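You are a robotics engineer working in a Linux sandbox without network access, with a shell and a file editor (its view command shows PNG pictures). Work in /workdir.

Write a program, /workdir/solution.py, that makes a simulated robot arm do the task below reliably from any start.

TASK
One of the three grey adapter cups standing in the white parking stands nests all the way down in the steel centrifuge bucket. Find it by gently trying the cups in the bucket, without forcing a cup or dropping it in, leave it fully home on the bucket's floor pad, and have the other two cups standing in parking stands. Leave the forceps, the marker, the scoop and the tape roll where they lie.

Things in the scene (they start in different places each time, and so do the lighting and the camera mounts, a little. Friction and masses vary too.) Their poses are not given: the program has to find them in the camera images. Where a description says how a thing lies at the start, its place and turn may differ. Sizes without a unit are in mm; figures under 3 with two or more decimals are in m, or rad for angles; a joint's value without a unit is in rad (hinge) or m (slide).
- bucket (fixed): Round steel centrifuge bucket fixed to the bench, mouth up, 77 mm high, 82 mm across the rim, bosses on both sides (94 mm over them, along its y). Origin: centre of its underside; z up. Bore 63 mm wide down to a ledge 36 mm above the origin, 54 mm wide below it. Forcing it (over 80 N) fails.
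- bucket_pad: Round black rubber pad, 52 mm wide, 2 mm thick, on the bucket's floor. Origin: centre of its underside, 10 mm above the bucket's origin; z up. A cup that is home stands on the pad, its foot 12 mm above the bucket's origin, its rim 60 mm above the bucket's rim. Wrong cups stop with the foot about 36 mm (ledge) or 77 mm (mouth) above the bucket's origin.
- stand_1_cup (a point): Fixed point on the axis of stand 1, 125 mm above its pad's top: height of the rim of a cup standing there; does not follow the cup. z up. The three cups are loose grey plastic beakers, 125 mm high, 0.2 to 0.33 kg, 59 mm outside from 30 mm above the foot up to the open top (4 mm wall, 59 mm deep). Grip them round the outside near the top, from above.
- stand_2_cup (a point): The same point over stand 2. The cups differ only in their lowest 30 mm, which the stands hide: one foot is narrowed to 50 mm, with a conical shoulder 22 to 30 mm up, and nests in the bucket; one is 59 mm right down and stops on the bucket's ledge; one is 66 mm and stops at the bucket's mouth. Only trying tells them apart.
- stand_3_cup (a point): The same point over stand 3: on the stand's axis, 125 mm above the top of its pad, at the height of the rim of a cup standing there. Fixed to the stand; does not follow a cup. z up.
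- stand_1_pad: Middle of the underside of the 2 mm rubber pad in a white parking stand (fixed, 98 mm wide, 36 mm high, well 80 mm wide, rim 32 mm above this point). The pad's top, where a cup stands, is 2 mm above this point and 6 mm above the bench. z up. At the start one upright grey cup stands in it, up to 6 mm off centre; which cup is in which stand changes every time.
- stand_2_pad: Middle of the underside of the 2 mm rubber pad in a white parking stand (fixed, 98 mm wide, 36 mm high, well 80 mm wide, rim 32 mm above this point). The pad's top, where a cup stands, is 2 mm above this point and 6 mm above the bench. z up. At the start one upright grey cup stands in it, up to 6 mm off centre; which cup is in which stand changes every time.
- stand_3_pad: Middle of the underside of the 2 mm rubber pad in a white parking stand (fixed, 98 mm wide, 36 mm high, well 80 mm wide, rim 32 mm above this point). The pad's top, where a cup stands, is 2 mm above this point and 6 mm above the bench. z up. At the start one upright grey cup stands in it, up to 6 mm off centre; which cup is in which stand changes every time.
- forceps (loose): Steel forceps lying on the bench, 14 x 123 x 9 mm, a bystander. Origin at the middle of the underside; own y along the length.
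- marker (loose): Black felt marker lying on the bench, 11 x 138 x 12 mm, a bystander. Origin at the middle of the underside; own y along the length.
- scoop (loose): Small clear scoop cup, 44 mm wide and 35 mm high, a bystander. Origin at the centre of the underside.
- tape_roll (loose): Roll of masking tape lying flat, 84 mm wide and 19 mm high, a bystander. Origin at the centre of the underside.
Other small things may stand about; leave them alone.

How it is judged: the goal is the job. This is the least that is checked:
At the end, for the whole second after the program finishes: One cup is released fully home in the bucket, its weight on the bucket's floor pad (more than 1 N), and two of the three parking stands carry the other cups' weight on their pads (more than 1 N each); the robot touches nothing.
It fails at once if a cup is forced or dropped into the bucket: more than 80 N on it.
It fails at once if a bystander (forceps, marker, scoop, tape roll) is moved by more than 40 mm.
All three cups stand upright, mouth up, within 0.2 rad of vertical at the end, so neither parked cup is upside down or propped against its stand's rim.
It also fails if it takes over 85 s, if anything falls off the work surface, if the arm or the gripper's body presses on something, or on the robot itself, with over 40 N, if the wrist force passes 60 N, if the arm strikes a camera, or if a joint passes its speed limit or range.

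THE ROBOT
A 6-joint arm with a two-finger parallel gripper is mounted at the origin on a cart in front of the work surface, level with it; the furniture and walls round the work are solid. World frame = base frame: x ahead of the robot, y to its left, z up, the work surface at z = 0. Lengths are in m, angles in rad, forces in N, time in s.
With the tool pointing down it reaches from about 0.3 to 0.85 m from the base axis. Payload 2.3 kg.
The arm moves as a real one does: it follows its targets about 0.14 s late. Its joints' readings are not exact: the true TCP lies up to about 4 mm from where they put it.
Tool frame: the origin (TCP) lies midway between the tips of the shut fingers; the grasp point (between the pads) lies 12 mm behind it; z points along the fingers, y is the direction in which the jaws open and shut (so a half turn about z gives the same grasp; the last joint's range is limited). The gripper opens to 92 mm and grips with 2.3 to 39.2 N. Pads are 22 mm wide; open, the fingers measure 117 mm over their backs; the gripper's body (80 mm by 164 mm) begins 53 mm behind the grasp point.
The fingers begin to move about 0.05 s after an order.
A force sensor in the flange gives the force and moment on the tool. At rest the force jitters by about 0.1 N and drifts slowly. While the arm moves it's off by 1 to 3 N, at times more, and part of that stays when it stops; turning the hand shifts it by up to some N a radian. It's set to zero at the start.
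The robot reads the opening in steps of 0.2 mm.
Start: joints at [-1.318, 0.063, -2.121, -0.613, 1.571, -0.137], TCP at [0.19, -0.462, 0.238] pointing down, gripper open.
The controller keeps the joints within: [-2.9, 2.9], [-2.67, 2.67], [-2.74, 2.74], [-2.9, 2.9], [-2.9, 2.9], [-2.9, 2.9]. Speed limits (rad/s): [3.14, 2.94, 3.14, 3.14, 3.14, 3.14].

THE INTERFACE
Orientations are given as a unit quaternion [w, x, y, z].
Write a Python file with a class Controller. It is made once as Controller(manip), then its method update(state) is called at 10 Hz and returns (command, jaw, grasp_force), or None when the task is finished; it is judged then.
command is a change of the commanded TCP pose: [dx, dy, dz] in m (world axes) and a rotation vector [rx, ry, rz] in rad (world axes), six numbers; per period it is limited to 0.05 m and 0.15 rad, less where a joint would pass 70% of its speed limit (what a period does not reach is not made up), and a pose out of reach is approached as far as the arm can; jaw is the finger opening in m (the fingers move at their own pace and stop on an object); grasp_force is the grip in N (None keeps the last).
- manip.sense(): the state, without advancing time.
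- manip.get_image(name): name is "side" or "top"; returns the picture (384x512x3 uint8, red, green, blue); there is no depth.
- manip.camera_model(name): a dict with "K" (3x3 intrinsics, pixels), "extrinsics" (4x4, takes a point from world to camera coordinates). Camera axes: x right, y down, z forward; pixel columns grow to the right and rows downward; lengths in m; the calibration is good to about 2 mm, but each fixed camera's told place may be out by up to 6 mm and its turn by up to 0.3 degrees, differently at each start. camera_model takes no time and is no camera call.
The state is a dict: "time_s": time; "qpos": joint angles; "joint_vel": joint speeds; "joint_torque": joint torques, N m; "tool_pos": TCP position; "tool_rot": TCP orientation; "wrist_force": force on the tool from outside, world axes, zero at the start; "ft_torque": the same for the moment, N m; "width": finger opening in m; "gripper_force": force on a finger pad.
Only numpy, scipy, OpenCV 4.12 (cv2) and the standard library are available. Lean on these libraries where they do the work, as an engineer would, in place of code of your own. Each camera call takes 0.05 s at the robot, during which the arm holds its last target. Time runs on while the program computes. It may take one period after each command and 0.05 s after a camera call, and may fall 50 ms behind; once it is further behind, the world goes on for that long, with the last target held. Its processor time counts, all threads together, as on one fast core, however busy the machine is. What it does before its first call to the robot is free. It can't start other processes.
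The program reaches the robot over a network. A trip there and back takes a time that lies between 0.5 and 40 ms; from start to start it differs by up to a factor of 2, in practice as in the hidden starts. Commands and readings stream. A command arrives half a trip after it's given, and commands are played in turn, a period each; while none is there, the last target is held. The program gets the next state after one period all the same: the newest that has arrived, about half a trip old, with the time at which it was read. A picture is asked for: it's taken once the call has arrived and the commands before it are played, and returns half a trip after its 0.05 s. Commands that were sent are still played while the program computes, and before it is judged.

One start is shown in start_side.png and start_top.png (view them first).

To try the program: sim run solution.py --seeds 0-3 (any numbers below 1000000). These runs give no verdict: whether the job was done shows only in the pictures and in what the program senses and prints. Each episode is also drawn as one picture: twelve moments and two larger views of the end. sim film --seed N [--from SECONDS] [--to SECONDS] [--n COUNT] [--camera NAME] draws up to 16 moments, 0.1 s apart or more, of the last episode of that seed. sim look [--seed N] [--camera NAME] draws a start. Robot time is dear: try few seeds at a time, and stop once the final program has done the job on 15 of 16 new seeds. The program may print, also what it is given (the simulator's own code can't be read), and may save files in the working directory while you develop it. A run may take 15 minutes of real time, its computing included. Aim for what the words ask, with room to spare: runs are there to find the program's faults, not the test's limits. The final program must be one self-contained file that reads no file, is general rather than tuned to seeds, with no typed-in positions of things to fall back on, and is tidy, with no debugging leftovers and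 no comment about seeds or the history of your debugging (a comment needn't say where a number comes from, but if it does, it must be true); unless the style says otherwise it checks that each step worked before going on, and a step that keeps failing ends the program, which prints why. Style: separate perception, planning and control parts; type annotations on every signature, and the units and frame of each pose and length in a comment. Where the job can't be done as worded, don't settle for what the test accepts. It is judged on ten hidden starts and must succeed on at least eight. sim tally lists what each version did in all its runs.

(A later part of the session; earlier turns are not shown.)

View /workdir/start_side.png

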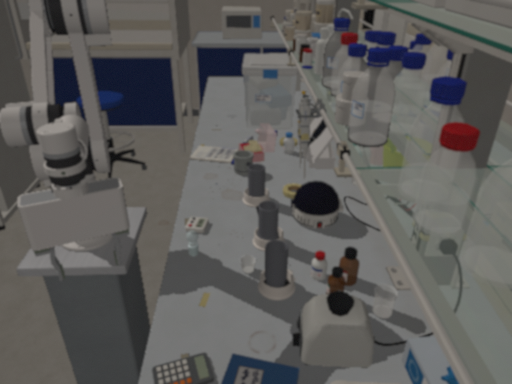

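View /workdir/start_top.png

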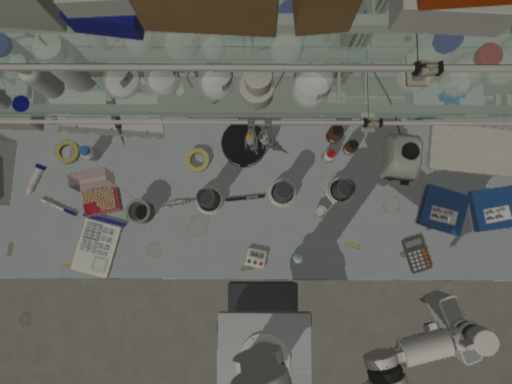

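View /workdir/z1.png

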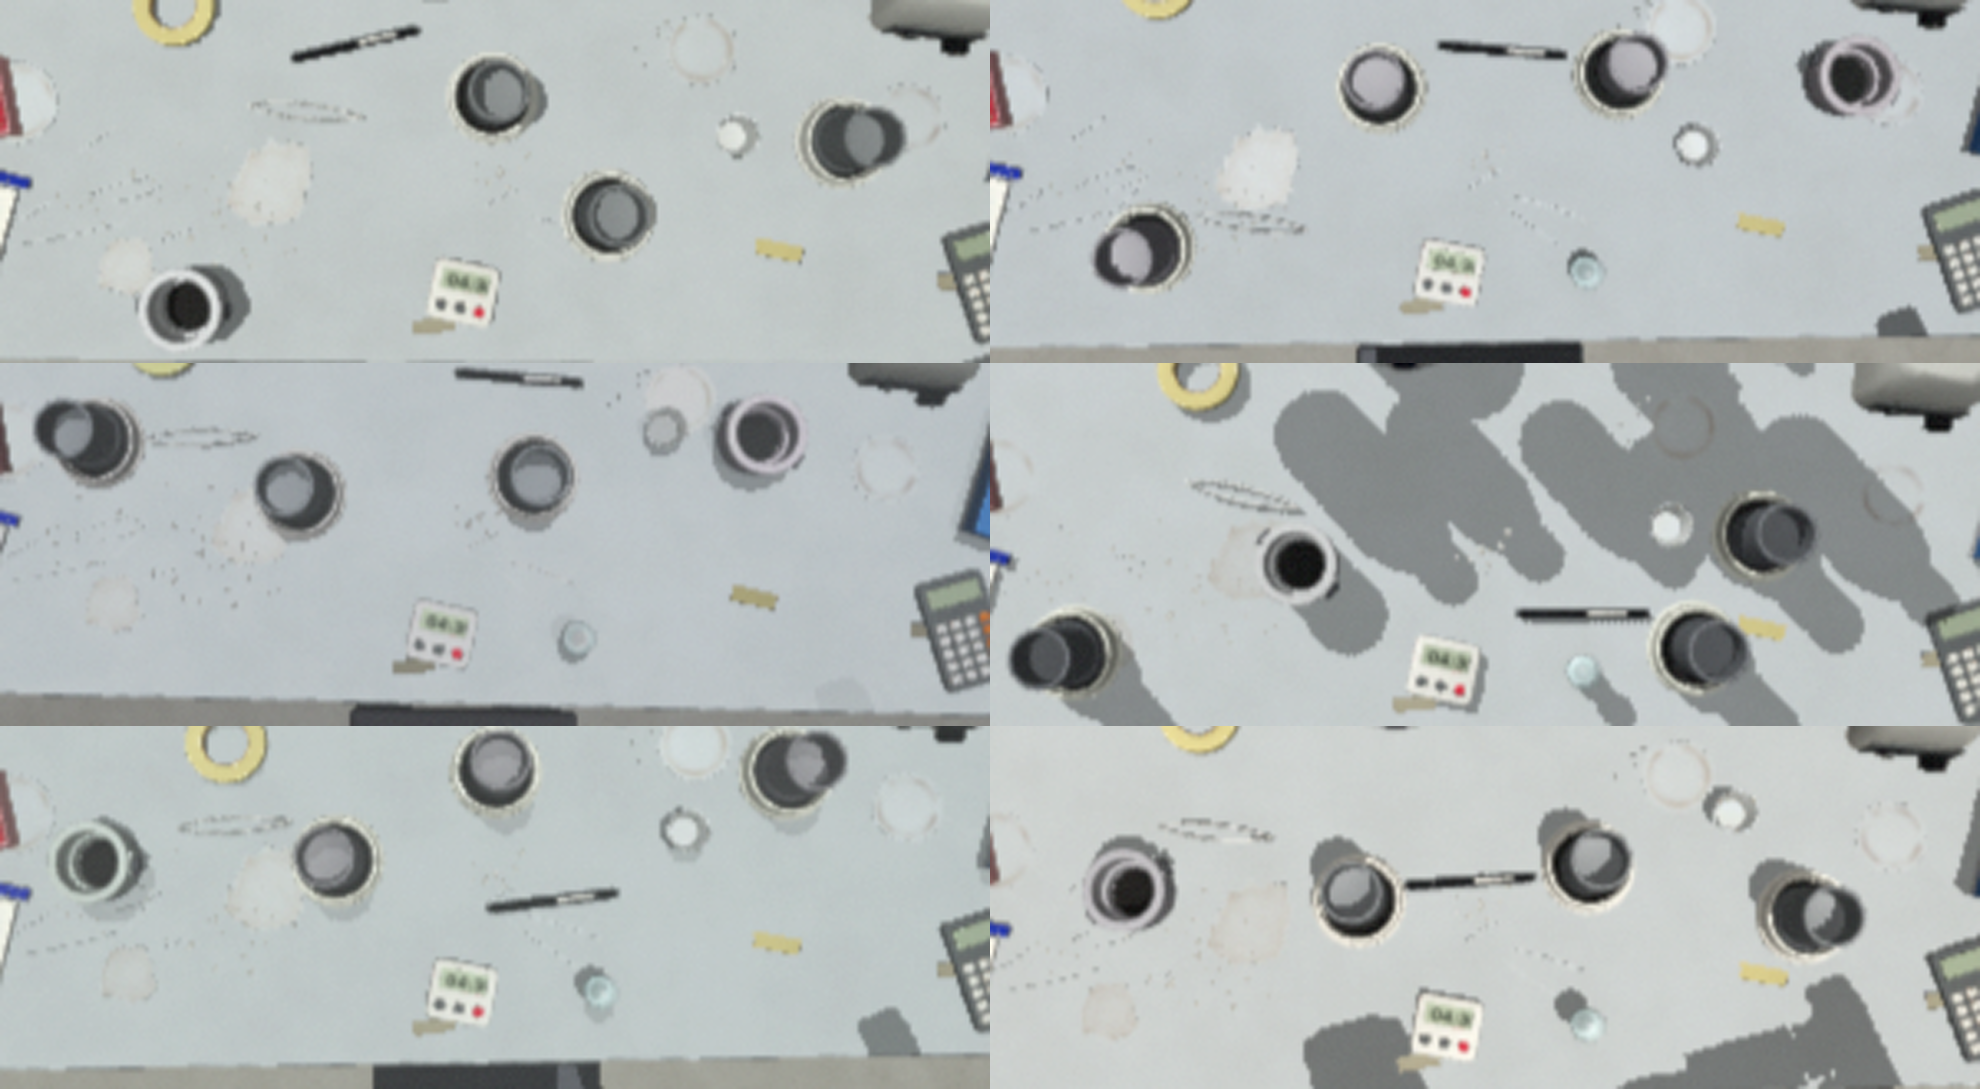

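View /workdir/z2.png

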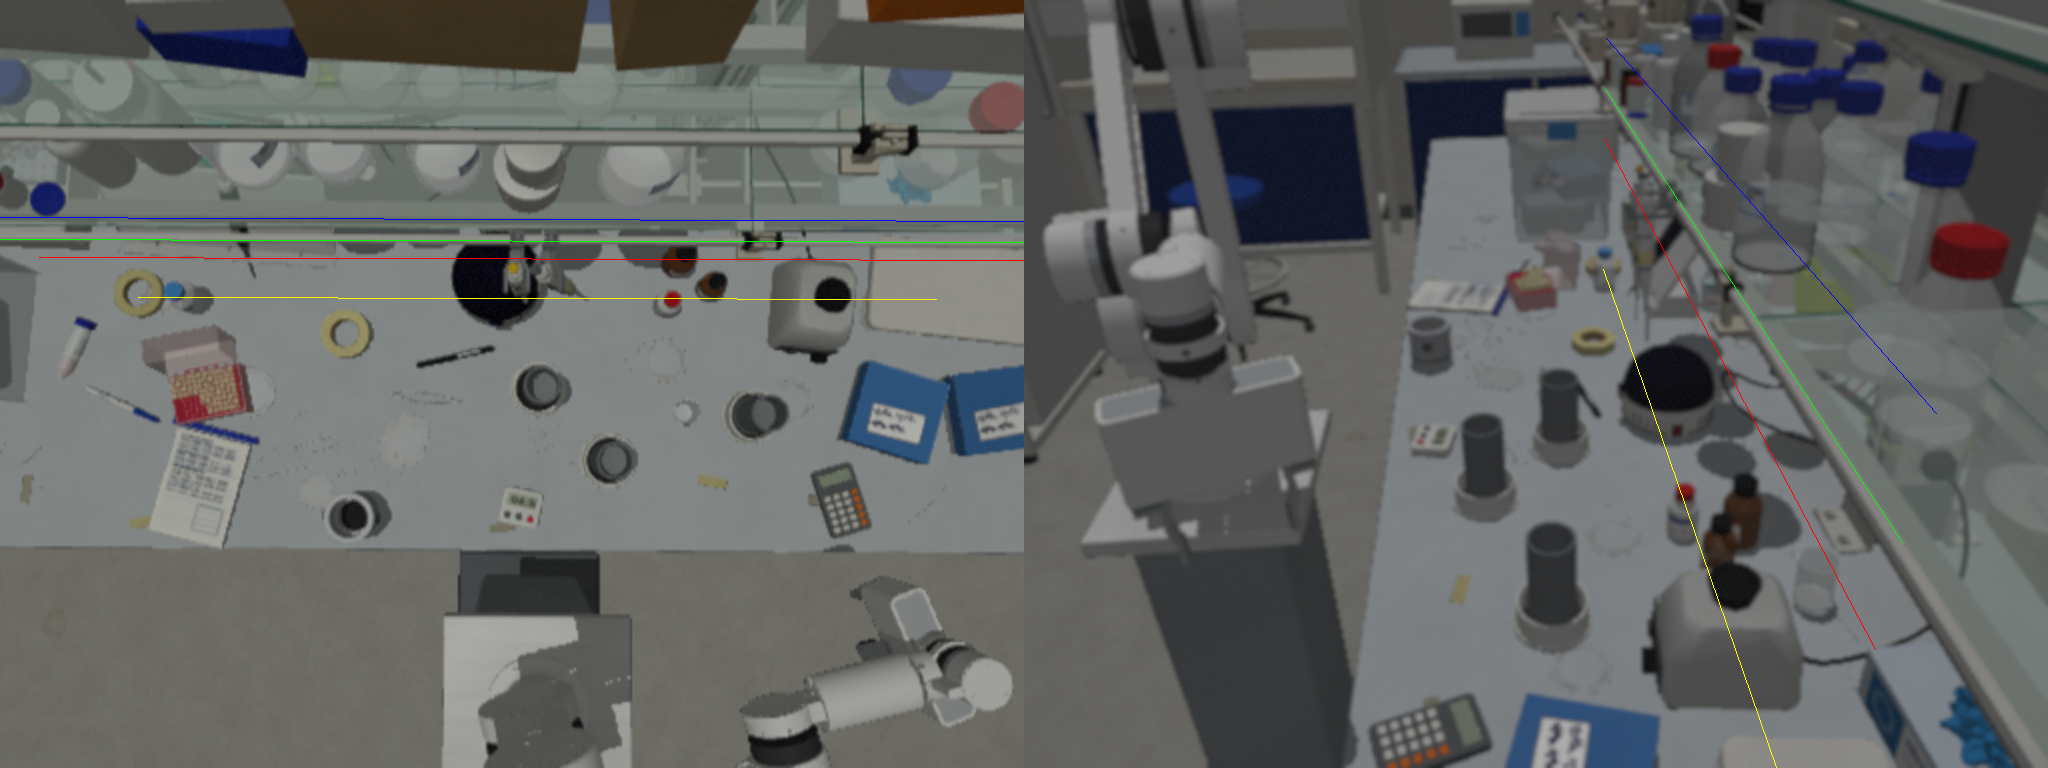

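```bash
cd /workdir; cat > perc.py <<'E'
from __future__ import annotations

from dataclasses import dataclass
from typing import Any, Callable, Generator, Optional

import cv2
import numpy as np
from scipy.optimize import least_squares
from scipy.spatial.transform import Rotation
from scipy.special import expit

Array = np.ndarray

# ---------------------------------------------------------------------------
# Known shapes. Lengths in m; "_Z" values are world heights above the bench.
# ---------------------------------------------------------------------------
BUCKET_RIM_R, BUCKET_BORE_R, BUCKET_LOWER_R = 0.041, 0.0315, 0.027
BUCKET_RIM_Z, BUCKET_LEDGE_Z, BUCKET_PAD_Z = 0.077, 0.036, 0.012
STAND_BASE_R, STAND_WALL_R, STAND_WELL_R = 0.049, 0.045, 0.040
STAND_RIM_Z, STAND_PAD_Z = 0.036, 0.006
CUP_R, CUP_INNER_R, CUP_HEIGHT, CUP_DEPTH = 0.0295, 0.0255, 0.125, 0.059
CUP_RIM_Z = STAND_PAD_Z + CUP_HEIGHT


class TaskFailure(Exception):
    """A step failed for good; the message says why."""


# ---------------------------------------------------------------------------
# Perception: fit drawn models of the round objects to the top picture.
# Places are world (x, y) in m, as the camera's told calibration puts them.
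# ---------------------------------------------------------------------------
SEARCH_X, SEARCH_Y = (0.28, 0.70), (-0.60, 0.60)  # m, world: the bench within reach
SEARCH_TILE = 0.11  # m; one template serves a tile of about this size
PATCH_HALF = 24  # pixels from a patch's middle to its edge
EDGE_BLUR = 0.42  # pixels, scale of the logistic edge profile


@dataclass
class Station:
    """A parking stand and the cup in it; world (x, y) of their axes in m."""

    stand: Array
    cup: Array


@dataclass
class Scene:
    """The bucket's axis, world (x, y) in m, and the three stations."""

    bucket: Array
    stations: list[Station]


class View:
    """A grey picture with its pinhole camera."""

    def __init__(self, image: Array, model: dict[str, Any]) -> None:
        self.grey = image.astype(np.float32).mean(axis=2)
        self.intrinsics = np.asarray(model["K"], float)
        extrinsics = np.asarray(model["extrinsics"], float)
        self.rotation = extrinsics[:3, :3]  # world axes to camera axes
        self.origin = -self.rotation.T @ extrinsics[:3, 3]  # m, world

    def project(self, xy: Array, z: float) -> Array:
        """Pixel (column, row) of a world point given in m."""
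        point = self.intrinsics @ self.rotation @ (np.append(xy, z) - self.origin)
        return point[:2] / point[2]

    def slopes(self, pixels: Array) -> Array:
        """World (dx/dz, dy/dz) of the rays through pixels (..., 2)."""
        points = np.concatenate([pixels, np.ones_like(pixels[..., :1])], axis=-1)
        rays = points @ np.linalg.inv(self.intrinsics).T @ self.rotation
        return rays[..., :2] / rays[..., 2:]


class Patch:
    """The square of a view round a world point, on which shapes can be drawn."""

    def __init__(self, view: View, xy: Array, z: float) -> None:
        size = 2 * PATCH_HALF + 1
        self.middle = np.round(view.project(xy, z))  # pixel (column, row)
        self.grey = cv2.getRectSubPix(view.grey, (size, size), tuple(self.middle))
        steps = np.arange(size) - PATCH_HALF
        slopes = view.slopes(np.stack(np.meshgrid(steps, steps), axis=-1) + self.middle)
        self._slopes = slopes[..., 0] + 1j * slopes[..., 1]  # (x, y) held as x + iy
        self._origin = view.origin
        self._blur = EDGE_BLUR * (view.origin[2] - z) / view.intrinsics[0, 0]  # m

    def _offsets(self, axis: Array, z: float | Array) -> Array:
        """Where each ray crosses height z, from a vertical axis; x + iy in m."""
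        return complex(*(self._origin[:2] - axis)) + self._slopes * (z - self._origin[2])

    def disc(self, axis: Array, radius: float, z: float | Array) -> Array:
        """Share of each pixel that a level disc covers (m, world)."""
        return expit((radius - np.abs(self._offsets(axis, z))) / self._blur)

    def cylinder(self, axis: Array, radius: float, low: float, high: float) -> Array:
        """Share of each pixel that an upright cylinder covers (m, world)."""
        nearest = -np.real(self._offsets(axis, 0.0) / (self._slopes + 1e-9))
        return self.disc(axis, radius, np.clip(nearest, low, high))


def paint(layers: list[Array]) -> Array:
    """Visible share of the background and of each layer, painted in order."""
    shares, free = [], np.ones_like(layers[0])
    for layer in reversed(layers):
        shares.append(free * layer)
        free = free - shares[-1]
    return np.stack([free] + shares[::-1], axis=-1)


def draw_bucket(patch: Patch, axis: Array) -> Array:
    """Surface shares of the bucket at world (x, y) in m."""
    mouth = patch.disc(axis, BUCKET_BORE_R, BUCKET_RIM_Z)
    return paint([
        patch.disc(axis, BUCKET_RIM_R, BUCKET_RIM_Z),
        mouth,
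        np.minimum(mouth, patch.disc(axis, BUCKET_BORE_R, BUCKET_LEDGE_Z)),
        np.minimum(mouth, patch.disc(axis, BUCKET_LOWER_R, BUCKET_LEDGE_Z)),
        np.minimum(mouth, patch.disc(axis, BUCKET_LOWER_R, BUCKET_PAD_Z)),
    ])


def draw_station(patch: Patch, axes: Array) -> Array:
    """Surface shares of a stand and its cup; axes = their world (x, y, x, y) in m."""
    stand, cup = axes[:2], axes[2:]
    well = patch.disc(stand, STAND_WELL_R, STAND_RIM_Z)
    mouth = patch.disc(cup, CUP_INNER_R, CUP_RIM_Z)
    return paint([
        patch.cylinder(stand, STAND_WALL_R, STAND_PAD_Z, STAND_RIM_Z),
        patch.disc(stand, STAND_WALL_R, STAND_RIM_Z),
        well,
        np.minimum(well, patch.disc(stand, STAND_WELL_R, STAND_PAD_Z)),
        patch.cylinder(cup, CUP_R, STAND_RIM_Z, CUP_RIM_Z),
        patch.disc(cup, CUP_R, CUP_RIM_Z),
        mouth,
        np.minimum(mouth, patch.disc(cup, CUP_INNER_R, CUP_RIM_Z - CUP_DEPTH)),
    ])


@dataclass(frozen=True)
class Shape:
    """How one kind of object looks from above."""

    draw: Callable[[Patch, Array], Array]
    axes: int  # number of (x, y) pairs that draw takes
    z: float  # m, world height on which its patch is centred
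    shades: tuple[float, ...]  # typical grey of each surface; the bench is 1


BUCKET = Shape(draw_bucket, 1, 0.05, (0.9, 1.0, 0.45, 0.9, 0.4, 0.2))
STATION = Shape(draw_station, 2, 0.06, (0.95, 0.7, 1.0, 0.45, 0.25, 0.3, 0.5, 0.3, 0.55))


@dataclass
class Match:
    """A fitted shape: world (x, y) pairs in m, and its likeness from -1 to 1."""

    axes: Array
    likeness: float


def footprint(shares: Array) -> Array:
    """Mask of the pixels on a drawn object or right beside it."""
    return cv2.dilate((shares[..., 0] < 0.5).astype(np.uint8), np.ones((3, 3), np.uint8)) > 0


def propose(view: View, shape: Shape, count: int) -> list[Array]:
    """The best template matches for a shape, as world (x, y) in m."""
    reach = int(SEARCH_TILE * view.intrinsics[0, 0] / view.origin[2] / 2) + 3  # pixels
    size = 2 * (PATCH_HALF + reach) + 1
    found = []
    for x in np.arange(SEARCH_X[0] + SEARCH_TILE / 2, SEARCH_X[1], SEARCH_TILE):
        for y in np.arange(SEARCH_Y[0] + SEARCH_TILE / 2, SEARCH_Y[1], SEARCH_TILE):
            tile = np.array([x, y])
            patch = Patch(view, tile, shape.z)
            shares = shape.draw(patch, np.tile(tile, shape.axes))
            scores = cv2.matchTemplate(
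                cv2.getRectSubPix(view.grey, (size, size), tuple(patch.middle)),
                (shares @ shape.shades).astype(np.float32), cv2.TM_CCOEFF_NORMED,
                mask=footprint(shares).astype(np.float32))
            _, score, _, corner = cv2.minMaxLoc(np.nan_to_num(scores, posinf=0.0, neginf=0.0))
            pixel = view.project(tile, shape.z) + np.array(corner) - reach
            found.append((score, view.origin[:2] + view.slopes(pixel) * (shape.z - view.origin[2])))
    places: list[Array] = []
    for _, place in sorted(found, key=lambda item: -item[0]):
        if all(np.linalg.norm(place - other) > STAND_BASE_R for other in places):
            places.append(place)
    return places[:count]


def refine(view: View, shape: Shape, place: Array) -> Match:
    """Fit a shape near world (x, y) in m; each surface's grey is fitted with it."""
    patch = Patch(view, place, shape.z)
    start = np.tile(place, shape.axes)
    mask = footprint(shape.draw(patch, start))
    seen = patch.grey[mask] / np.percentile(patch.grey, 75)
    prior = 0.7 * np.eye(len(shape.shades))  # holds barely seen surfaces at their typical grey
    wanted = np.concatenate([seen, prior @ shape.shades])

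    def residuals(shift_mm: Array) -> Array:
        design = np.vstack([shape.draw(patch, start + 1e-3 * shift_mm)[mask], prior])
        return design @ np.linalg.solve(design.T @ design, design.T @ wanted) - wanted

    fit = least_squares(residuals, np.zeros(start.size), loss="soft_l1", f_scale=0.05,
                        ftol=1e-3, max_nfev=15)
    axes = start + 1e-3 * fit.x
    typical = shape.draw(patch, axes)[mask] @ shape.shades
    return Match(axes, float(np.corrcoef(typical, seen)[0, 1]))
E
cat > tp.py <<'E'
import pickle,glob,time,sys
from perc import *
np.set_printoptions(precision=1,suppress=True,linewidth=200)
rows=[]
for i,f in enumerate(sorted(glob.glob('data/*'))):
    d=pickle.load(open(f,'rb'));v=View(*d['top']);t=time.process_time()
    B=[refine(v,BUCKET,p) for p in propose(v,BUCKET,4)]
    S=[refine(v,STATION,p) for p in propose(v,STATION,5)]
    print(i,round(time.process_time()-t,2),'B',[(round(b.likeness,2),(b.axes*1e3).round().tolist()) for b in B])
    print('   S',[(round(b.likeness,2),(b.axes[:2]*1e3).round().tolist(),((b.axes[2:]-b.axes[:2])*1e3).round(1).tolist()) for b in S])
    row=[]
    for sh,m in [(BUCKET,max(B,key=lambda m:m.likeness))]+[(STATION,s) for s in S[:3]]:
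        p=Patch(v,m.axes[:2],sh.z);D=sh.draw(p,m.axes);k=footprint(D)
        c=np.linalg.lstsq(D[k],p.grey[k],rcond=None)[0]
        row+=[p.grey,D@c]
    rows.append(np.hstack(row))
im=np.hstack([np.vstack(rows[:8]),np.vstack(rows[8:16])])
cv2.imwrite('z1.png',cv2.resize(np.clip(im*1.5,0,255).astype('uint8'),None,fx=2.5,fy=2.5,interpolation=cv2.INTER_CUBIC))
E
OMP_NUM_THREADS=1 python3 tp.py
```

View /workdir/z1.png

```text
0 0.67 B [(0.94, [325.0, 314.0]), (0.86, [696.0, -490.0]), (0.78, [716.0, -294.0]), (0.78, [687.0, 578.0])]
   S [(0.95, [495.0, -366.0], [0.4, 3.9]), (0.94, [419.0, -120.0], [2.1, 2.3]), (0.83, [542.0, -0.0], [-2.4, -2.7]), (0.65, [686.0, 69.0], [7.4, 26.9]), (0.54, [706.0, -506.0], [-4.8, 6.7])]
1 0.72 B [(0.94, [512.0, -118.0]), (0.84, [689.0, -480.0]), (0.71, [705.0, -281.0]), (0.76, [605.0, -455.0])]
   S [(0.89, [442.0, 317.0], [-1.7, 2.5]), (0.86, [524.0, -350.0], [1.3, 0.3]), (0.82, [491.0, 74.0], [-2.0, -3.0]), (0.58, [534.0, -557.0], [-5.1, -1.9]), (0.85, [738.0, 220.0], [-7.2, -14.9])]
2 0.67 B [(0.96, [440.0, 357.0]), (0.84, [700.0, -488.0]), (0.72, [723.0, -295.0]), (0.74, [612.0, -465.0])]
   S [(0.92, [488.0, -339.0], [1.0, -0.7]), (0.79, [511.0, -7.0], [-0.7, 2.3]), (0.72, [410.0, 202.0], [0.2, 9.2]), (0.68, [734.0, -303.0], [-1.3, -8.9]), (0.54, [708.0, -505.0], [-3.8, 7.7])]
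3 0.68 B [(0.92, [533.0, -394.0]), (0.86, [695.0, -494.0]), (0.78, [715.0, -298.0]), (0.75, [683.0, 579.0])]
   S [(0.83, [364.0, 343.0], [-2.6, -1.3]), (0.82, [543.0, -159.0], [2.4, -3.8]), (0.81, [531.0, 96.0], [1.4, 0.0]), (0.59, [534.0, -382.0], [-5.1, 5.1]), (0.71, [684.0, 64.0], [2.1, 29.2])]
4 0.73 B [(0.93, [456.0, -211.0]), (0.85, [692.0, -487.0]), (0.79, [709.0, -288.0]), (0.78, [428.0, -93.0])]
   S [(0.89, [552.0, 111.0], [-0.6, -2.7]), (0.91, [472.0, 249.0], [4.3, -1.1]), (0.87, [474.0, -436.0], [-3.7, -4.1]), (0.7, [685.0, 69.0], [-1.1, 29.1]), (0.52, [537.0, -563.0], [-8.8, -4.0])]
5 0.76 B [(0.94, [537.0, -327.0]), (0.86, [685.0, -485.0]), (0.79, [704.0, -289.0]), (0.78, [451.0, -228.0])]
   S [(0.89, [511.0, 140.0], [1.5, -2.4]), (0.9, [494.0, -73.0], [1.3, 0.1]), (0.89, [486.0, 364.0], [3.7, -1.4]), (0.68, [679.0, 71.0], [1.6, 29.5]), (0.57, [532.0, -318.0], [0.8, 6.5])]
6 0.8 B [(0.93, [551.0, -300.0]), (0.87, [697.0, -489.0]), (0.78, [712.0, -293.0]), (0.76, [675.0, 583.0])]
   S [(0.86, [503.0, -67.0], [-4.6, -0.2]), (0.87, [530.0, 399.0], [3.8, 1.9]), (0.89, [479.0, 181.0], [1.8, 0.1]), (0.82, [731.0, 273.0], [1.0, -9.7]), (0.76, [719.0, 372.0], [-19.9, 3.8])]
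7 0.8 B [(0.94, [572.0, 83.0]), (0.86, [697.0, -488.0]), (0.78, [714.0, -289.0]), (0.76, [434.0, -204.0])]
   S [(0.91, [541.0, 323.0], [2.4, -0.3]), (0.91, [563.0, -172.0], [0.7, -1.4]), (0.92, [490.0, -383.0], [-3.4, 1.2]), (0.69, [685.0, 69.0], [2.2, 28.6]), (0.51, [707.0, -504.0], [-4.8, 6.7])]
8 0.83 B [(0.94, [558.0, -54.0]), (0.85, [701.0, -486.0]), (0.77, [712.0, -287.0]), (0.73, [681.0, 587.0])]
   S [(0.81, [457.0, 404.0], [-0.9, 1.3]), (0.76, [421.0, 151.0], [2.0, -0.0]), (0.82, [471.0, -254.0], [5.9, 2.4]), (0.81, [699.0, 259.0], [8.3, -3.8]), (0.72, [666.0, -127.0], [10.8, 1.2])]
9 0.82 B [(0.93, [452.0, 328.0]), (0.87, [693.0, -491.0]), (0.75, [711.0, -294.0]), (0.77, [682.0, 581.0])]
   S [(0.85, [577.0, -330.0], [2.6, -2.3]), (0.83, [556.0, -118.0], [-1.1, 3.0]), (0.82, [451.0, 79.0], [-3.5, -2.5]), (0.66, [683.0, 66.0], [8.8, 23.9]), (0.48, [701.0, -505.0], [-2.2, 3.7])]
10 0.9 B [(0.94, [457.0, -401.0]), (0.84, [694.0, -485.0]), (0.76, [712.0, -286.0]), (0.76, [285.0, -353.0])]
   S [(0.93, [484.0, 313.0], [-1.2, 2.9]), (0.83, [448.0, -155.0], [0.2, 3.1]), (0.86, [496.0, 69.0], [-0.4, 11.5]), (0.68, [684.0, 73.0], [6.4, 23.7]), (0.58, [538.0, -559.0], [-5.8, -1.0])]
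11 0.75 B [(0.95, [434.0, 179.0]), (0.85, [687.0, -489.0]), (0.8, [453.0, -58.0]), (0.57, [706.0, -295.0])]
   S [(0.88, [351.0, -231.0], [2.7, -0.1]), (0.86, [339.0, 409.0], [2.8, 1.8]), (0.84, [469.0, -298.0], [-1.8, 1.9]), (0.75, [617.0, 271.0], [-3.2, -6.0]), (0.81, [383.0, 127.0], [0.8, 0.6])]
12 0.69 B [(0.93, [447.0, 211.0]), (0.85, [693.0, -483.0]), (0.77, [711.0, -286.0]), (0.74, [607.0, -459.0])]
   S [(0.91, [337.0, 386.0], [-0.2, 3.0]), (0.88, [552.0, -269.0], [0.8, 4.7]), (0.88, [475.0, -21.0], [-3.1, -1.8]), (0.71, [683.0, 72.0], [3.4, 27.0]), (0.5, [704.0, -499.0], [-6.2, 5.9])]
13 0.65 B [(0.93, [480.0, 405.0]), (0.87, [697.0, -486.0]), (0.77, [716.0, -290.0]), (0.75, [612.0, -464.0])]
   S [(0.92, [562.0, -312.0], [0.8, 0.6]), (0.91, [479.0, 161.0], [0.8, -0.1]), (0.89, [570.0, -8.0], [-0.6, -1.6]), (0.79, [695.0, 250.0], [4.7, -1.0]), (0.76, [686.0, 360.0], [2.4, -7.3])]
14 0.69 B [(0.92, [477.0, 355.0]), (0.85, [696.0, -482.0]), (0.78, [713.0, -278.0]), (0.73, [497.0, 141.0])]
   S [(0.83, [497.0, -115.0], [-1.7, 2.1]), (0.81, [442.0, -336.0], [-6.2, 1.2]), (0.83, [465.0, 125.0], [7.1, 1.6]), (0.73, [298.0, 129.0], [15.1, 10.5]), (0.73, [684.0, 76.0], [1.1, 28.4])]
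15 0.72 B [(0.93, [448.0, -414.0]), (0.87, [694.0, -483.0]), (0.77, [710.0, -284.0]), (0.77, [681.0, -209.0])]
   S [(0.91, [439.0, 264.0], [3.1, -4.6]), (0.82, [446.0, -0.0], [-1.9, 0.1]), (0.78, [419.0, -170.0], [3.7, -2.2]), (0.57, [447.0, -387.0], [-0.4, -8.1]), (0.69, [683.0, 71.0], [-0.1, 29.2])]
```

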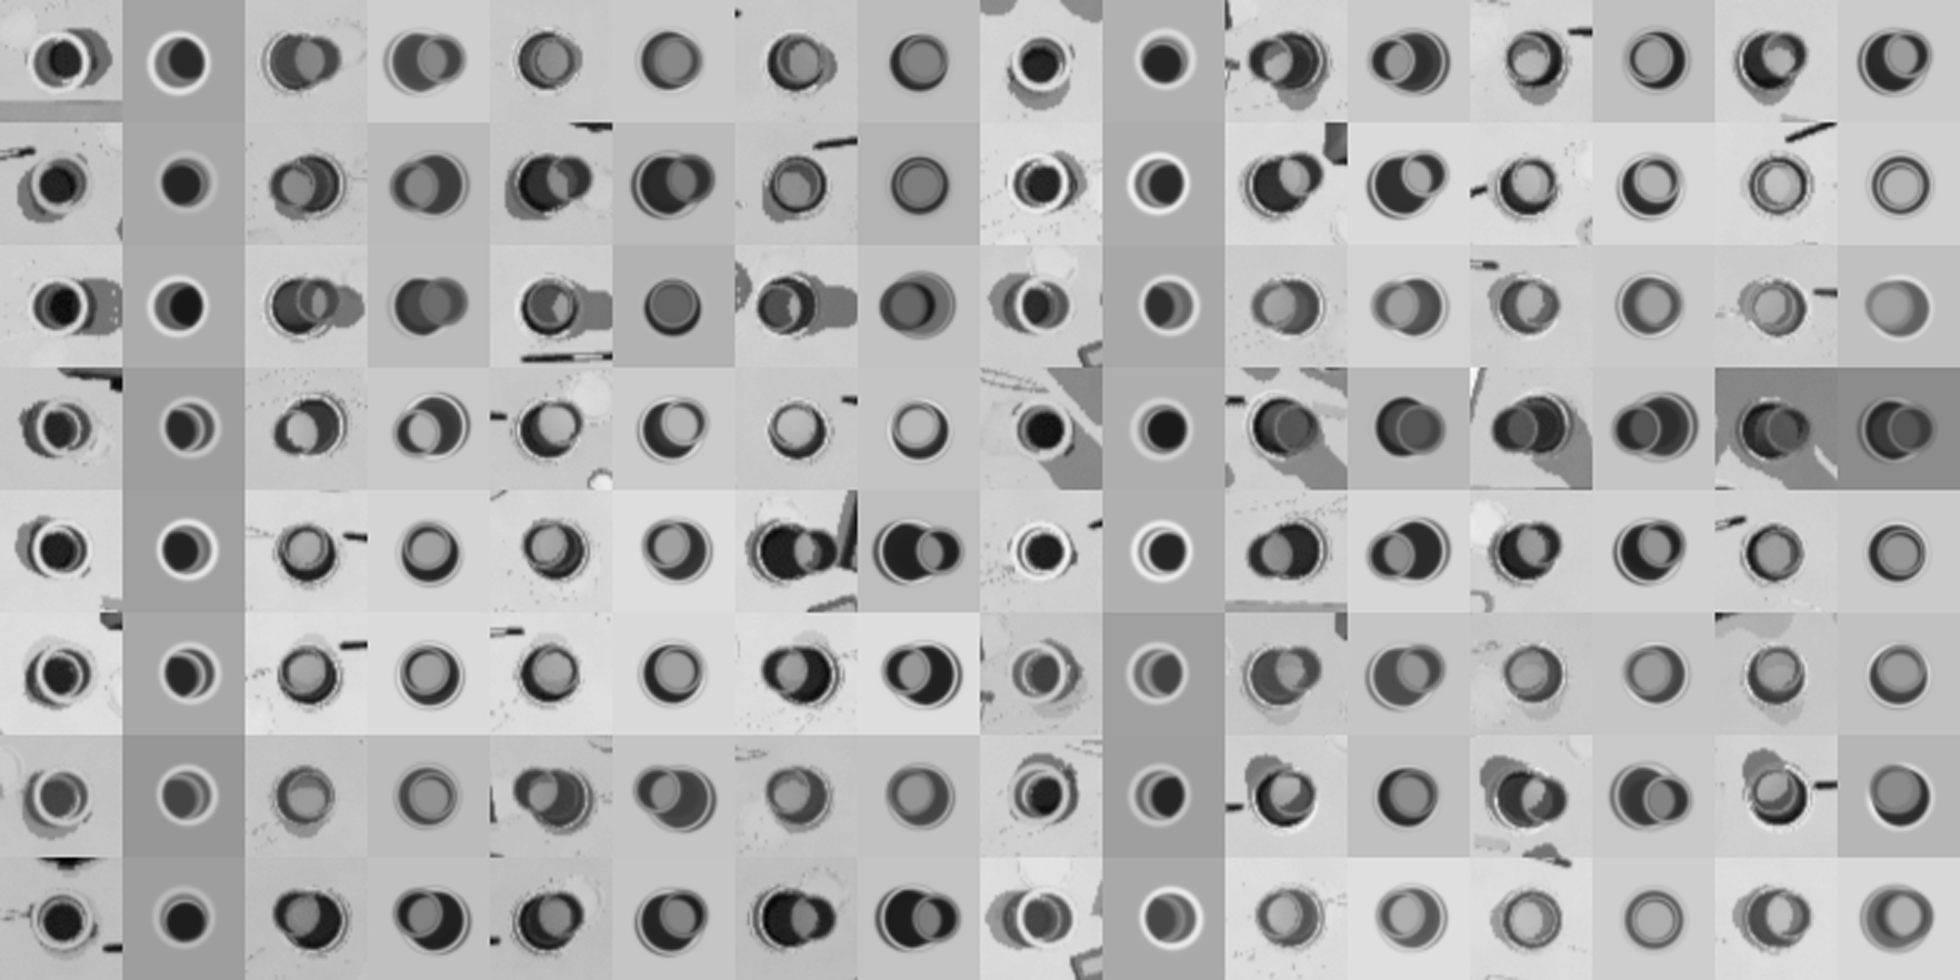

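```bash
cd /workdir; python3 - <<'E'
s=open('perc.py').read()
a=s.index('def refine(')
s=s[:a]+'''def detail(picture: Array) -> Array:
    """Edges and thin lines of a picture, without the broad areas that shadows darken."""
    return picture - cv2.GaussianBlur(picture, (5, 5), HP)


HP=1.0
FS=0.03
PR=0.2
LOSS='cauchy'
def refine(view: View, shape: Shape, place: Array) -> Match:
    """Fit a shape near world (x, y) in m; each surface's grey is fitted with it."""
    patch = Patch(view, place, shape.z)
    start = np.tile(place, shape.axes)
    mask = footprint(shape.draw(patch, start))
    seen = detail(patch.grey / np.percentile(patch.grey, 75))[mask]
    prior = PR * np.eye(len(shape.shades))  # holds barely seen surfaces at their typical grey
    wanted = np.concatenate([seen, prior @ shape.shades])

    def residuals(shift_mm: Array) -> Array:
        design = np.vstack([detail(shape.draw(patch, start + 1e-3 * shift_mm))[mask], prior])
        return design @ np.linalg.solve(design.T @ design, design.T @ wanted) - wanted

    starts=[np.zeros(start.size)]
    if shape.axes==2:
        starts=[np.array([0,0,a,b.real]) for a in (-4.,0,4) for b in (-4.,0,4)]
    x0=min(starts,key=lambda s:np.abs(residuals(s)).sum())
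    fit = least_squares(residuals, x0, loss=LOSS, f_scale=FS,
                        ftol=1e-3, max_nfev=15)
    axes = start + 1e-3 * fit.x
    drawn = seen+fit.fun[:seen.size]
    return Match(axes, float(np.corrcoef(drawn, seen)[0, 1]))
'''
open('perc.py','w').write(s)
E
cat > tp2.py <<'E'
import pickle,glob,time,sys
import perc
from perc import *
from scipy.ndimage import map_coordinates,gaussian_filter1d
np.set_printoptions(precision=1,suppress=True,linewidth=200)
def sidex(v,c):
    xs=np.arange(-0.05,0.05,0.0002)
    P=np.array([[v.project(c+[x,0],z) for x in xs[::10]] for z in np.arange(.075,.12,.005)])
    P=cv2.resize(P,(len(xs),len(P)),interpolation=cv2.INTER_LINEAR);xx=cv2.resize(xs[None,::10],(len(xs),1))[0]
    g=map_coordinates(v.grey,[P[...,1],P[...,0]],order=3).mean(0);d=gaussian_filter1d(g,6,order=1)
    l=np.argmin(d[:220]);r=280+np.argmax(d[280:])
    return (xx[l]+xx[r])/2,xx[r]-xx[l]
D=[]
for f in sorted(glob.glob('data/*')):
    d=pickle.load(open(f,'rb'));v=View(*d['top']);D.append((v,View(*d['side']),propose(v,STATION,5),propose(v,BUCKET,3)))
def run(verbose):
  errs=[];offs=[];lo=[];hi=[];bl=[];bh=[]
  for i,(v,w,ps,pb) in enumerate(D):
    S=[refine(v,STATION,p) for p in ps];B=[refine(v,BUCKET,p) for p in pb]
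    e=np.array([sidex(w,s.axes[2:]) for s in S[:3]])*1e3
    ok=abs(e[:,1]-59)<2.5
    if ok.sum()>1: errs+=list((e[ok,0]-e[ok,0].mean())*np.sqrt(ok.sum()/(ok.sum()-1)))
    o=np.array([(s.axes[2:]-s.axes[:2])*1e3 for s in S[:3]]);offs+=list(np.linalg.norm(o,axis=1))
    lo+=[s.likeness for s in S[:3]];hi+=[s.likeness for s in S[3:]];bl+=[B[0].likeness];bh+=[b.likeness for b in B[1:]]
    if verbose:print(i,[round(s.likeness,2) for s in S],[round(s.likeness,2) for s in B],e[:,0],e[:,1],o.ravel())
  print(perc.HP,perc.FS,perc.EDGE_BLUR,perc.STAND_WALL_R,'rms %.2f max %.2f'%(np.std(errs),np.abs(errs).max()),np.sort(offs)[-4:],'like %.3f %.2f %.2f | %.3f %.2f %.2f'%(np.mean(lo),min(lo),max(hi),np.mean(bl),min(bl),max(bh)))
run(1)
for n,vals in (('HP',(0.7,1.6)),('FS',(.015,.06)),('EDGE_BLUR',(.3,.36,.5)),('STAND_WALL_R',(.043,.044,.046,.047))):
    o=getattr(perc,n)
    for x in vals:setattr(perc,n,x);run(0)
    setattr(perc,n,o)
E
OMP_NUM_THREADS=1 python3 tp2.py
```

```text
0 [0.85, 0.83, 0.83, 0.3, 0.54] [0.81, 0.46, 0.41] [-4.5 -5.  -6.5] [57.2 56.6 57.6] [ 0.3  3.6  1.7  3.5 -2.3 -3.3]
1 [0.82, 0.76, 0.83, 0.26, 0.72] [0.66, 0.4, 0.18] [7.7 7.3 7.8] [56.8 58.4 57. ] [-1.   3.3  0.7 -2.2 -3.6 -2.6]
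2 [0.82, 0.82, 0.49, 0.25, 0.53] [0.82, 0.43, 0.33] [-1.9 -4.5 -2.8] [57.2 56.  57.4] [ 3.5  1.1 -1.1  0.1 -4.9  7.6]
3 [0.86, 0.87, 0.88, 0.49, 0.22] [0.85, 0.44, 0.31] [4.8 2.  3. ] [56.2 57.  56.2] [-2.6 -0.8  2.3 -3.4  1.8  0.2]
4 [0.85, 0.84, 0.83, 0.29, 0.18] [0.81, 0.43, 0.47] [-3.6 -4.3 -0.5] [56.2 55.6 57.2] [-0.7 -2.8  4.  -1.1 -3.4 -4. ]
5 [0.82, 0.86, 0.83, 0.24, 0.51] [0.85, 0.41, 0.38] [ 1.6  2.7 -0.6] [57.4 57.6 57.8] [ 1.9 -2.2  1.4  0.1  3.9 -0.8]
6 [0.81, 0.83, 0.8, 0.67, 0.47] [0.86, 0.48, 0.26] [3.8 6.2 5. ] [56.6 57.  55.8] [-5.3 -0.2  3.8  2.3  2.7  2.5]
7 [0.84, 0.83, 0.86, 0.23, 0.47] [0.76, 0.43, 0.38] [-5.8 -3.8 -6.7] [55.  57.4 57.2] [ 2.7 -0.2 -0.9  2.1 -2.5  3.7]
8 [0.82, 0.82, 0.81, 0.63, 0.58] [0.71, 0.44, 0.27] [-15.8 -13.5 -11.5] [56.2 57.2 57.6] [-2.   0.8  1.   0.4  5.6  1.6]
9 [0.86, 0.87, 0.87, 0.29, 0.37] [0.81, 0.45, 0.29] [2.2 1.7 2.7] [59.  58.4 58.4] [ 3.  -2.2 -0.4  3.3 -2.9 -2.6]
10 [0.87, 0.79, 0.79, 0.31, 0.21] [0.83, 0.46, 0.44] [-6.  -1.8 -3.3] [62.6 58.2 58. ] [-1.2  3.1  1.1 -0.3 -1.9  4.6]
11 [0.84, 0.83, 0.81, 0.54, 0.54] [0.74, 0.4, 0.47] [10.5  5.   7.5] [64.  56.2 58. ] [ 3.1 -0.2  1.2  0.3 -1.4  1.8]
12 [0.86, 0.81, 0.81, 0.25, 0.17] [0.82, 0.44, 0.33] [-9.7 -2.  -6.4] [55.6 57.4 56.6] [-0.1  2.7 -0.6  9.  -2.5 -1.8]
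13 [0.85, 0.88, 0.88, 0.56, 0.5] [0.85, 0.48, 0.37] [-4.4 -7.  -7.1] [57.8 56.2 57.2] [-0.6  3.6  0.9  0.8  0.6 -2.5]
14 [0.79, 0.77, 0.81, 0.39, 0.3] [0.81, 0.46, 0.44] [-1.7 -1.4 -2. ] [57.6 57.8 57.4] [ 0.6 -0.4 -3.2  2.4  4.7 -0.8]
15 [0.86, 0.87, 0.78, 0.68, 0.28] [0.84, 0.48, 0.27] [-0.1 -0.  -1.2] [56.4 57.4 56.6] [ 3.1 -4.9 -2.1  0.8  4.3 -0.6]
1.0 0.03 0.42 0.045 rms 1.42 max 3.11 [5.8 5.8 9.  9. ] like 0.824 0.49 0.72 | 0.801 0.66 0.48
0.7 0.03 0.42 0.045 rms 1.23 max 2.33 [5.3 5.9 6.  8.5] like 0.796 0.46 0.69 | 0.770 0.60 0.44
1.6 0.03 0.42 0.045 rms 1.36 max 3.18 [5.8 5.8 8.5 8.6] like 0.847 0.52 0.75 | 0.824 0.71 0.54
1.0 0.015 0.42 0.045 rms 1.43 max 3.11 [5.8 6.  8.5 8.8] like 0.822 0.48 0.68 | 0.798 0.65 0.48
1.0 0.06 0.42 0.045 rms 1.36 max 3.11 [ 5.9  5.9  9.  10.6] like 0.825 0.51 0.72 | 0.806 0.70 0.49
1.0 0.03 0.3 0.045 rms 1.02 max 2.29 [5.8 6.  8.1 8.7] like 0.807 0.47 0.74 | 0.794 0.61 0.51
1.0 0.03 0.36 0.045 rms 1.14 max 2.20 [5.8 5.9 8.5 8.8] like 0.817 0.48 0.73 | 0.800 0.64 0.49
1.0 0.03 0.5 0.045 rms 1.57 max 3.54 [ 5.8  5.9  9.2 10.5] like 0.826 0.51 0.69 | 0.793 0.67 0.48
1.0 0.03 0.42 0.043 rms 1.33 max 2.97 [5.7 6.3 8.  9.5] like 0.820 0.51 0.74 | 0.801 0.66 0.48
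1.0 0.03 0.42 0.044 rms 1.39 max 3.11 [ 5.8  5.9  8.5 10.2] like 0.826 0.52 0.73 | 0.801 0.66 0.48
1.0 0.03 0.42 0.046 rms 1.38 max 3.25 [ 6.   6.4  9.5 10.3] like 0.814 0.50 0.68 | 0.801 0.66 0.48
1.0 0.03 0.42 0.047 rms 1.23 max 2.47 [ 6.2  6.8  8.6 10.2] like 0.793 0.48 0.67 | 0.801 0.66 0.48
```

```bash
cd /workdir; python3 - <<'E'
s=open('perc.py').read()
a=s.index("    starts=[np.zeros");b=s.index("    fit = least_squares")
s=s[:a]+'''    grid = [np.array([a, b], float) for a in range(-6, 7, 3) for b in range(-6, 7, 3) if a * a + b * b < 50]
    x0 = np.zeros(start.size)
    for mix in MIX[shape.axes]:
        x0 = min((x0 + np.kron(mix, g) for g in grid), key=lambda s: np.abs(residuals(s)).sum())
'''+s[b:]
s=s.replace("HP=1.0","HP=1.0\nMIX={1:[[1]],2:[[1,1],[0,1],[1,0]]}").replace("EDGE_BLUR = 0.42","EDGE_BLUR = 0.36").replace("(0.28, 0.70)","(0.25, 0.65)").replace("SEARCH_TILE = 0.11","SEARCH_TILE = 0.10")
open('perc.py','w').write(s)
s=open('tp2.py').read()
s=s[:s.index('for n,vals')].replace('run(1)','t=time.process_time();run(1);print((time.process_time()-t)/len(D))')+'''
for m in ([[1,0],[0,1]],[[0,1],[1,0]],[[1,1],[0,1]]):
    perc.MIX[2]=m;run(0)
'''
open('tp2.py','w').write(s)
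E
OMP_NUM_THREADS=1 python3 tp2.py
```

```text
0 [0.85, 0.82, 0.82, 0.34, 0.69] [0.81, 0.27, 0.24] [-4.3 -5.  -6.5] [57.2 56.6 57.6] [ 0.2  3.7  1.6  3.6 -2.5 -3.2]
1 [0.82, 0.75, 0.83, 0.24, 0.3] [0.69, 0.65, 0.18] [7.6 7.4 8. ] [57.  58.6 57. ] [-0.9  3.3  0.7 -2.  -3.8 -2.7]
2 [0.82, 0.81, 0.78, 0.47, 0.37] [0.82, 0.24, 0.28] [-1.9 -4.6 -2.8] [57.2 56.2 57.4] [ 3.6  1.2 -1.3  0.  -1.4 -2.6]
3 [0.86, 0.87, 0.86, 0.64, 0.31] [0.86, 0.28, 0.2] [2.  3.1 4.6] [57.  56.  56.2] [ 2.2 -3.3  1.6 -0.  -2.3 -1.3]
4 [0.83, 0.84, 0.82, 0.24, 0.24] [0.82, 0.44, 0.27] [-4.3 -3.6 -0.5] [55.6 56.2 57.2] [ 4.  -1.1 -0.8 -2.8 -3.5 -3.9]
5 [0.84, 0.83, 0.8, 0.67, 0.35] [0.85, 0.54, 0.13] [ 2.8 -0.5  1.7] [57.8 57.6 57.2] [ 1.3  0.3  3.8 -0.9  1.8 -2.3]
6 [0.79, 0.81, 0.82, 0.38, 0.25] [0.86, 0.5, 0.16] [5.  3.9 5.8] [55.8 56.4 57. ] [ 2.5  2.3 -5.5 -0.   4.2  2.3]
7 [0.83, 0.85, 0.83, 0.43, 0.35] [0.76, 0.48, 0.19] [-4.1 -6.4 -5.8] [57.2 57.  55. ] [-0.6  1.8 -3.   2.6  2.7 -0.3]
8 [0.8, 0.8, 0.81, 0.68, 0.4] [0.72, 0.27, 0.53] [-11.5 -16.  -13.4] [57.6 56.2 57. ] [ 5.6  1.7 -2.1  0.7  0.9  0.2]
9 [0.85, 0.87, 0.87, 0.25, 0.23] [0.81, 0.44, 0.17] [2.2 1.8 2.7] [59.  58.2 58.4] [ 3.1 -2.2 -0.5  3.3 -3.1 -2.6]
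10 [0.87, 0.78, 0.77, 0.21, 0.69] [0.83, 0.4, 0.29] [-6.1 -2.  -3.3] [62.8 58.2 58. ] [-1.2  3.   1.3  0.1 -2.   4.5]
11 [0.83, 0.81, 0.82, 0.55, 0.5] [0.72, 0.45, 0.51] [10.6  7.4  4.9] [64.2 58.2 56.4] [ 2.9 -0.1 -1.3  1.9  1.4  0.2]
12 [0.85, 0.8, 0.79, 0.26, 0.23] [0.82, 0.27, 0.43] [-9.9 -5.7 -3.4] [55.6 56.8 57. ] [ 0.   2.6 -3.7  6.4  0.5  5. ]
13 [0.87, 0.85, 0.88, 0.66, 0.26] [0.87, 0.2, 0.41] [-7.2 -6.8 -7. ] [56.2 57.4 57. ] [ 1.1  0.5  1.3 -0.8  0.4 -2.4]
14 [0.79, 0.78, 0.76, 0.21, 0.42] [0.81, 0.29, 0.56] [-2.  -1.7 -1.4] [57.4 57.6 57.8] [ 4.5 -1.   0.8 -0.1 -3.2  2.4]
15 [0.86, 0.86, 0.78, 0.66, 0.23] [0.84, 0.1, 0.19] [-0.1  0.1 -1.2] [56.4 57.2 56.6] [ 3.1 -4.9 -2.1  0.9  4.3 -0.4]
1.0 0.03 0.36 0.045 rms 1.05 max 2.25 [5.5 5.8 5.9 7.4] like 0.824 0.75 0.69 | 0.805 0.69 0.65
0.9779007215000001
1.0 0.03 0.36 0.045 rms 1.15 max 2.47 [5.8 7.4 8.6 9. ] like 0.823 0.75 0.69 | 0.805 0.69 0.65
1.0 0.03 0.36 0.045 rms 0.99 max 2.25 [5.5 5.8 5.9 9. ] like 0.824 0.75 0.69 | 0.805 0.69 0.65
1.0 0.03 0.36 0.045 rms 1.04 max 2.20 [5.2 5.5 5.9 7.4] like 0.817 0.55 0.69 | 0.805 0.69 0.65
```

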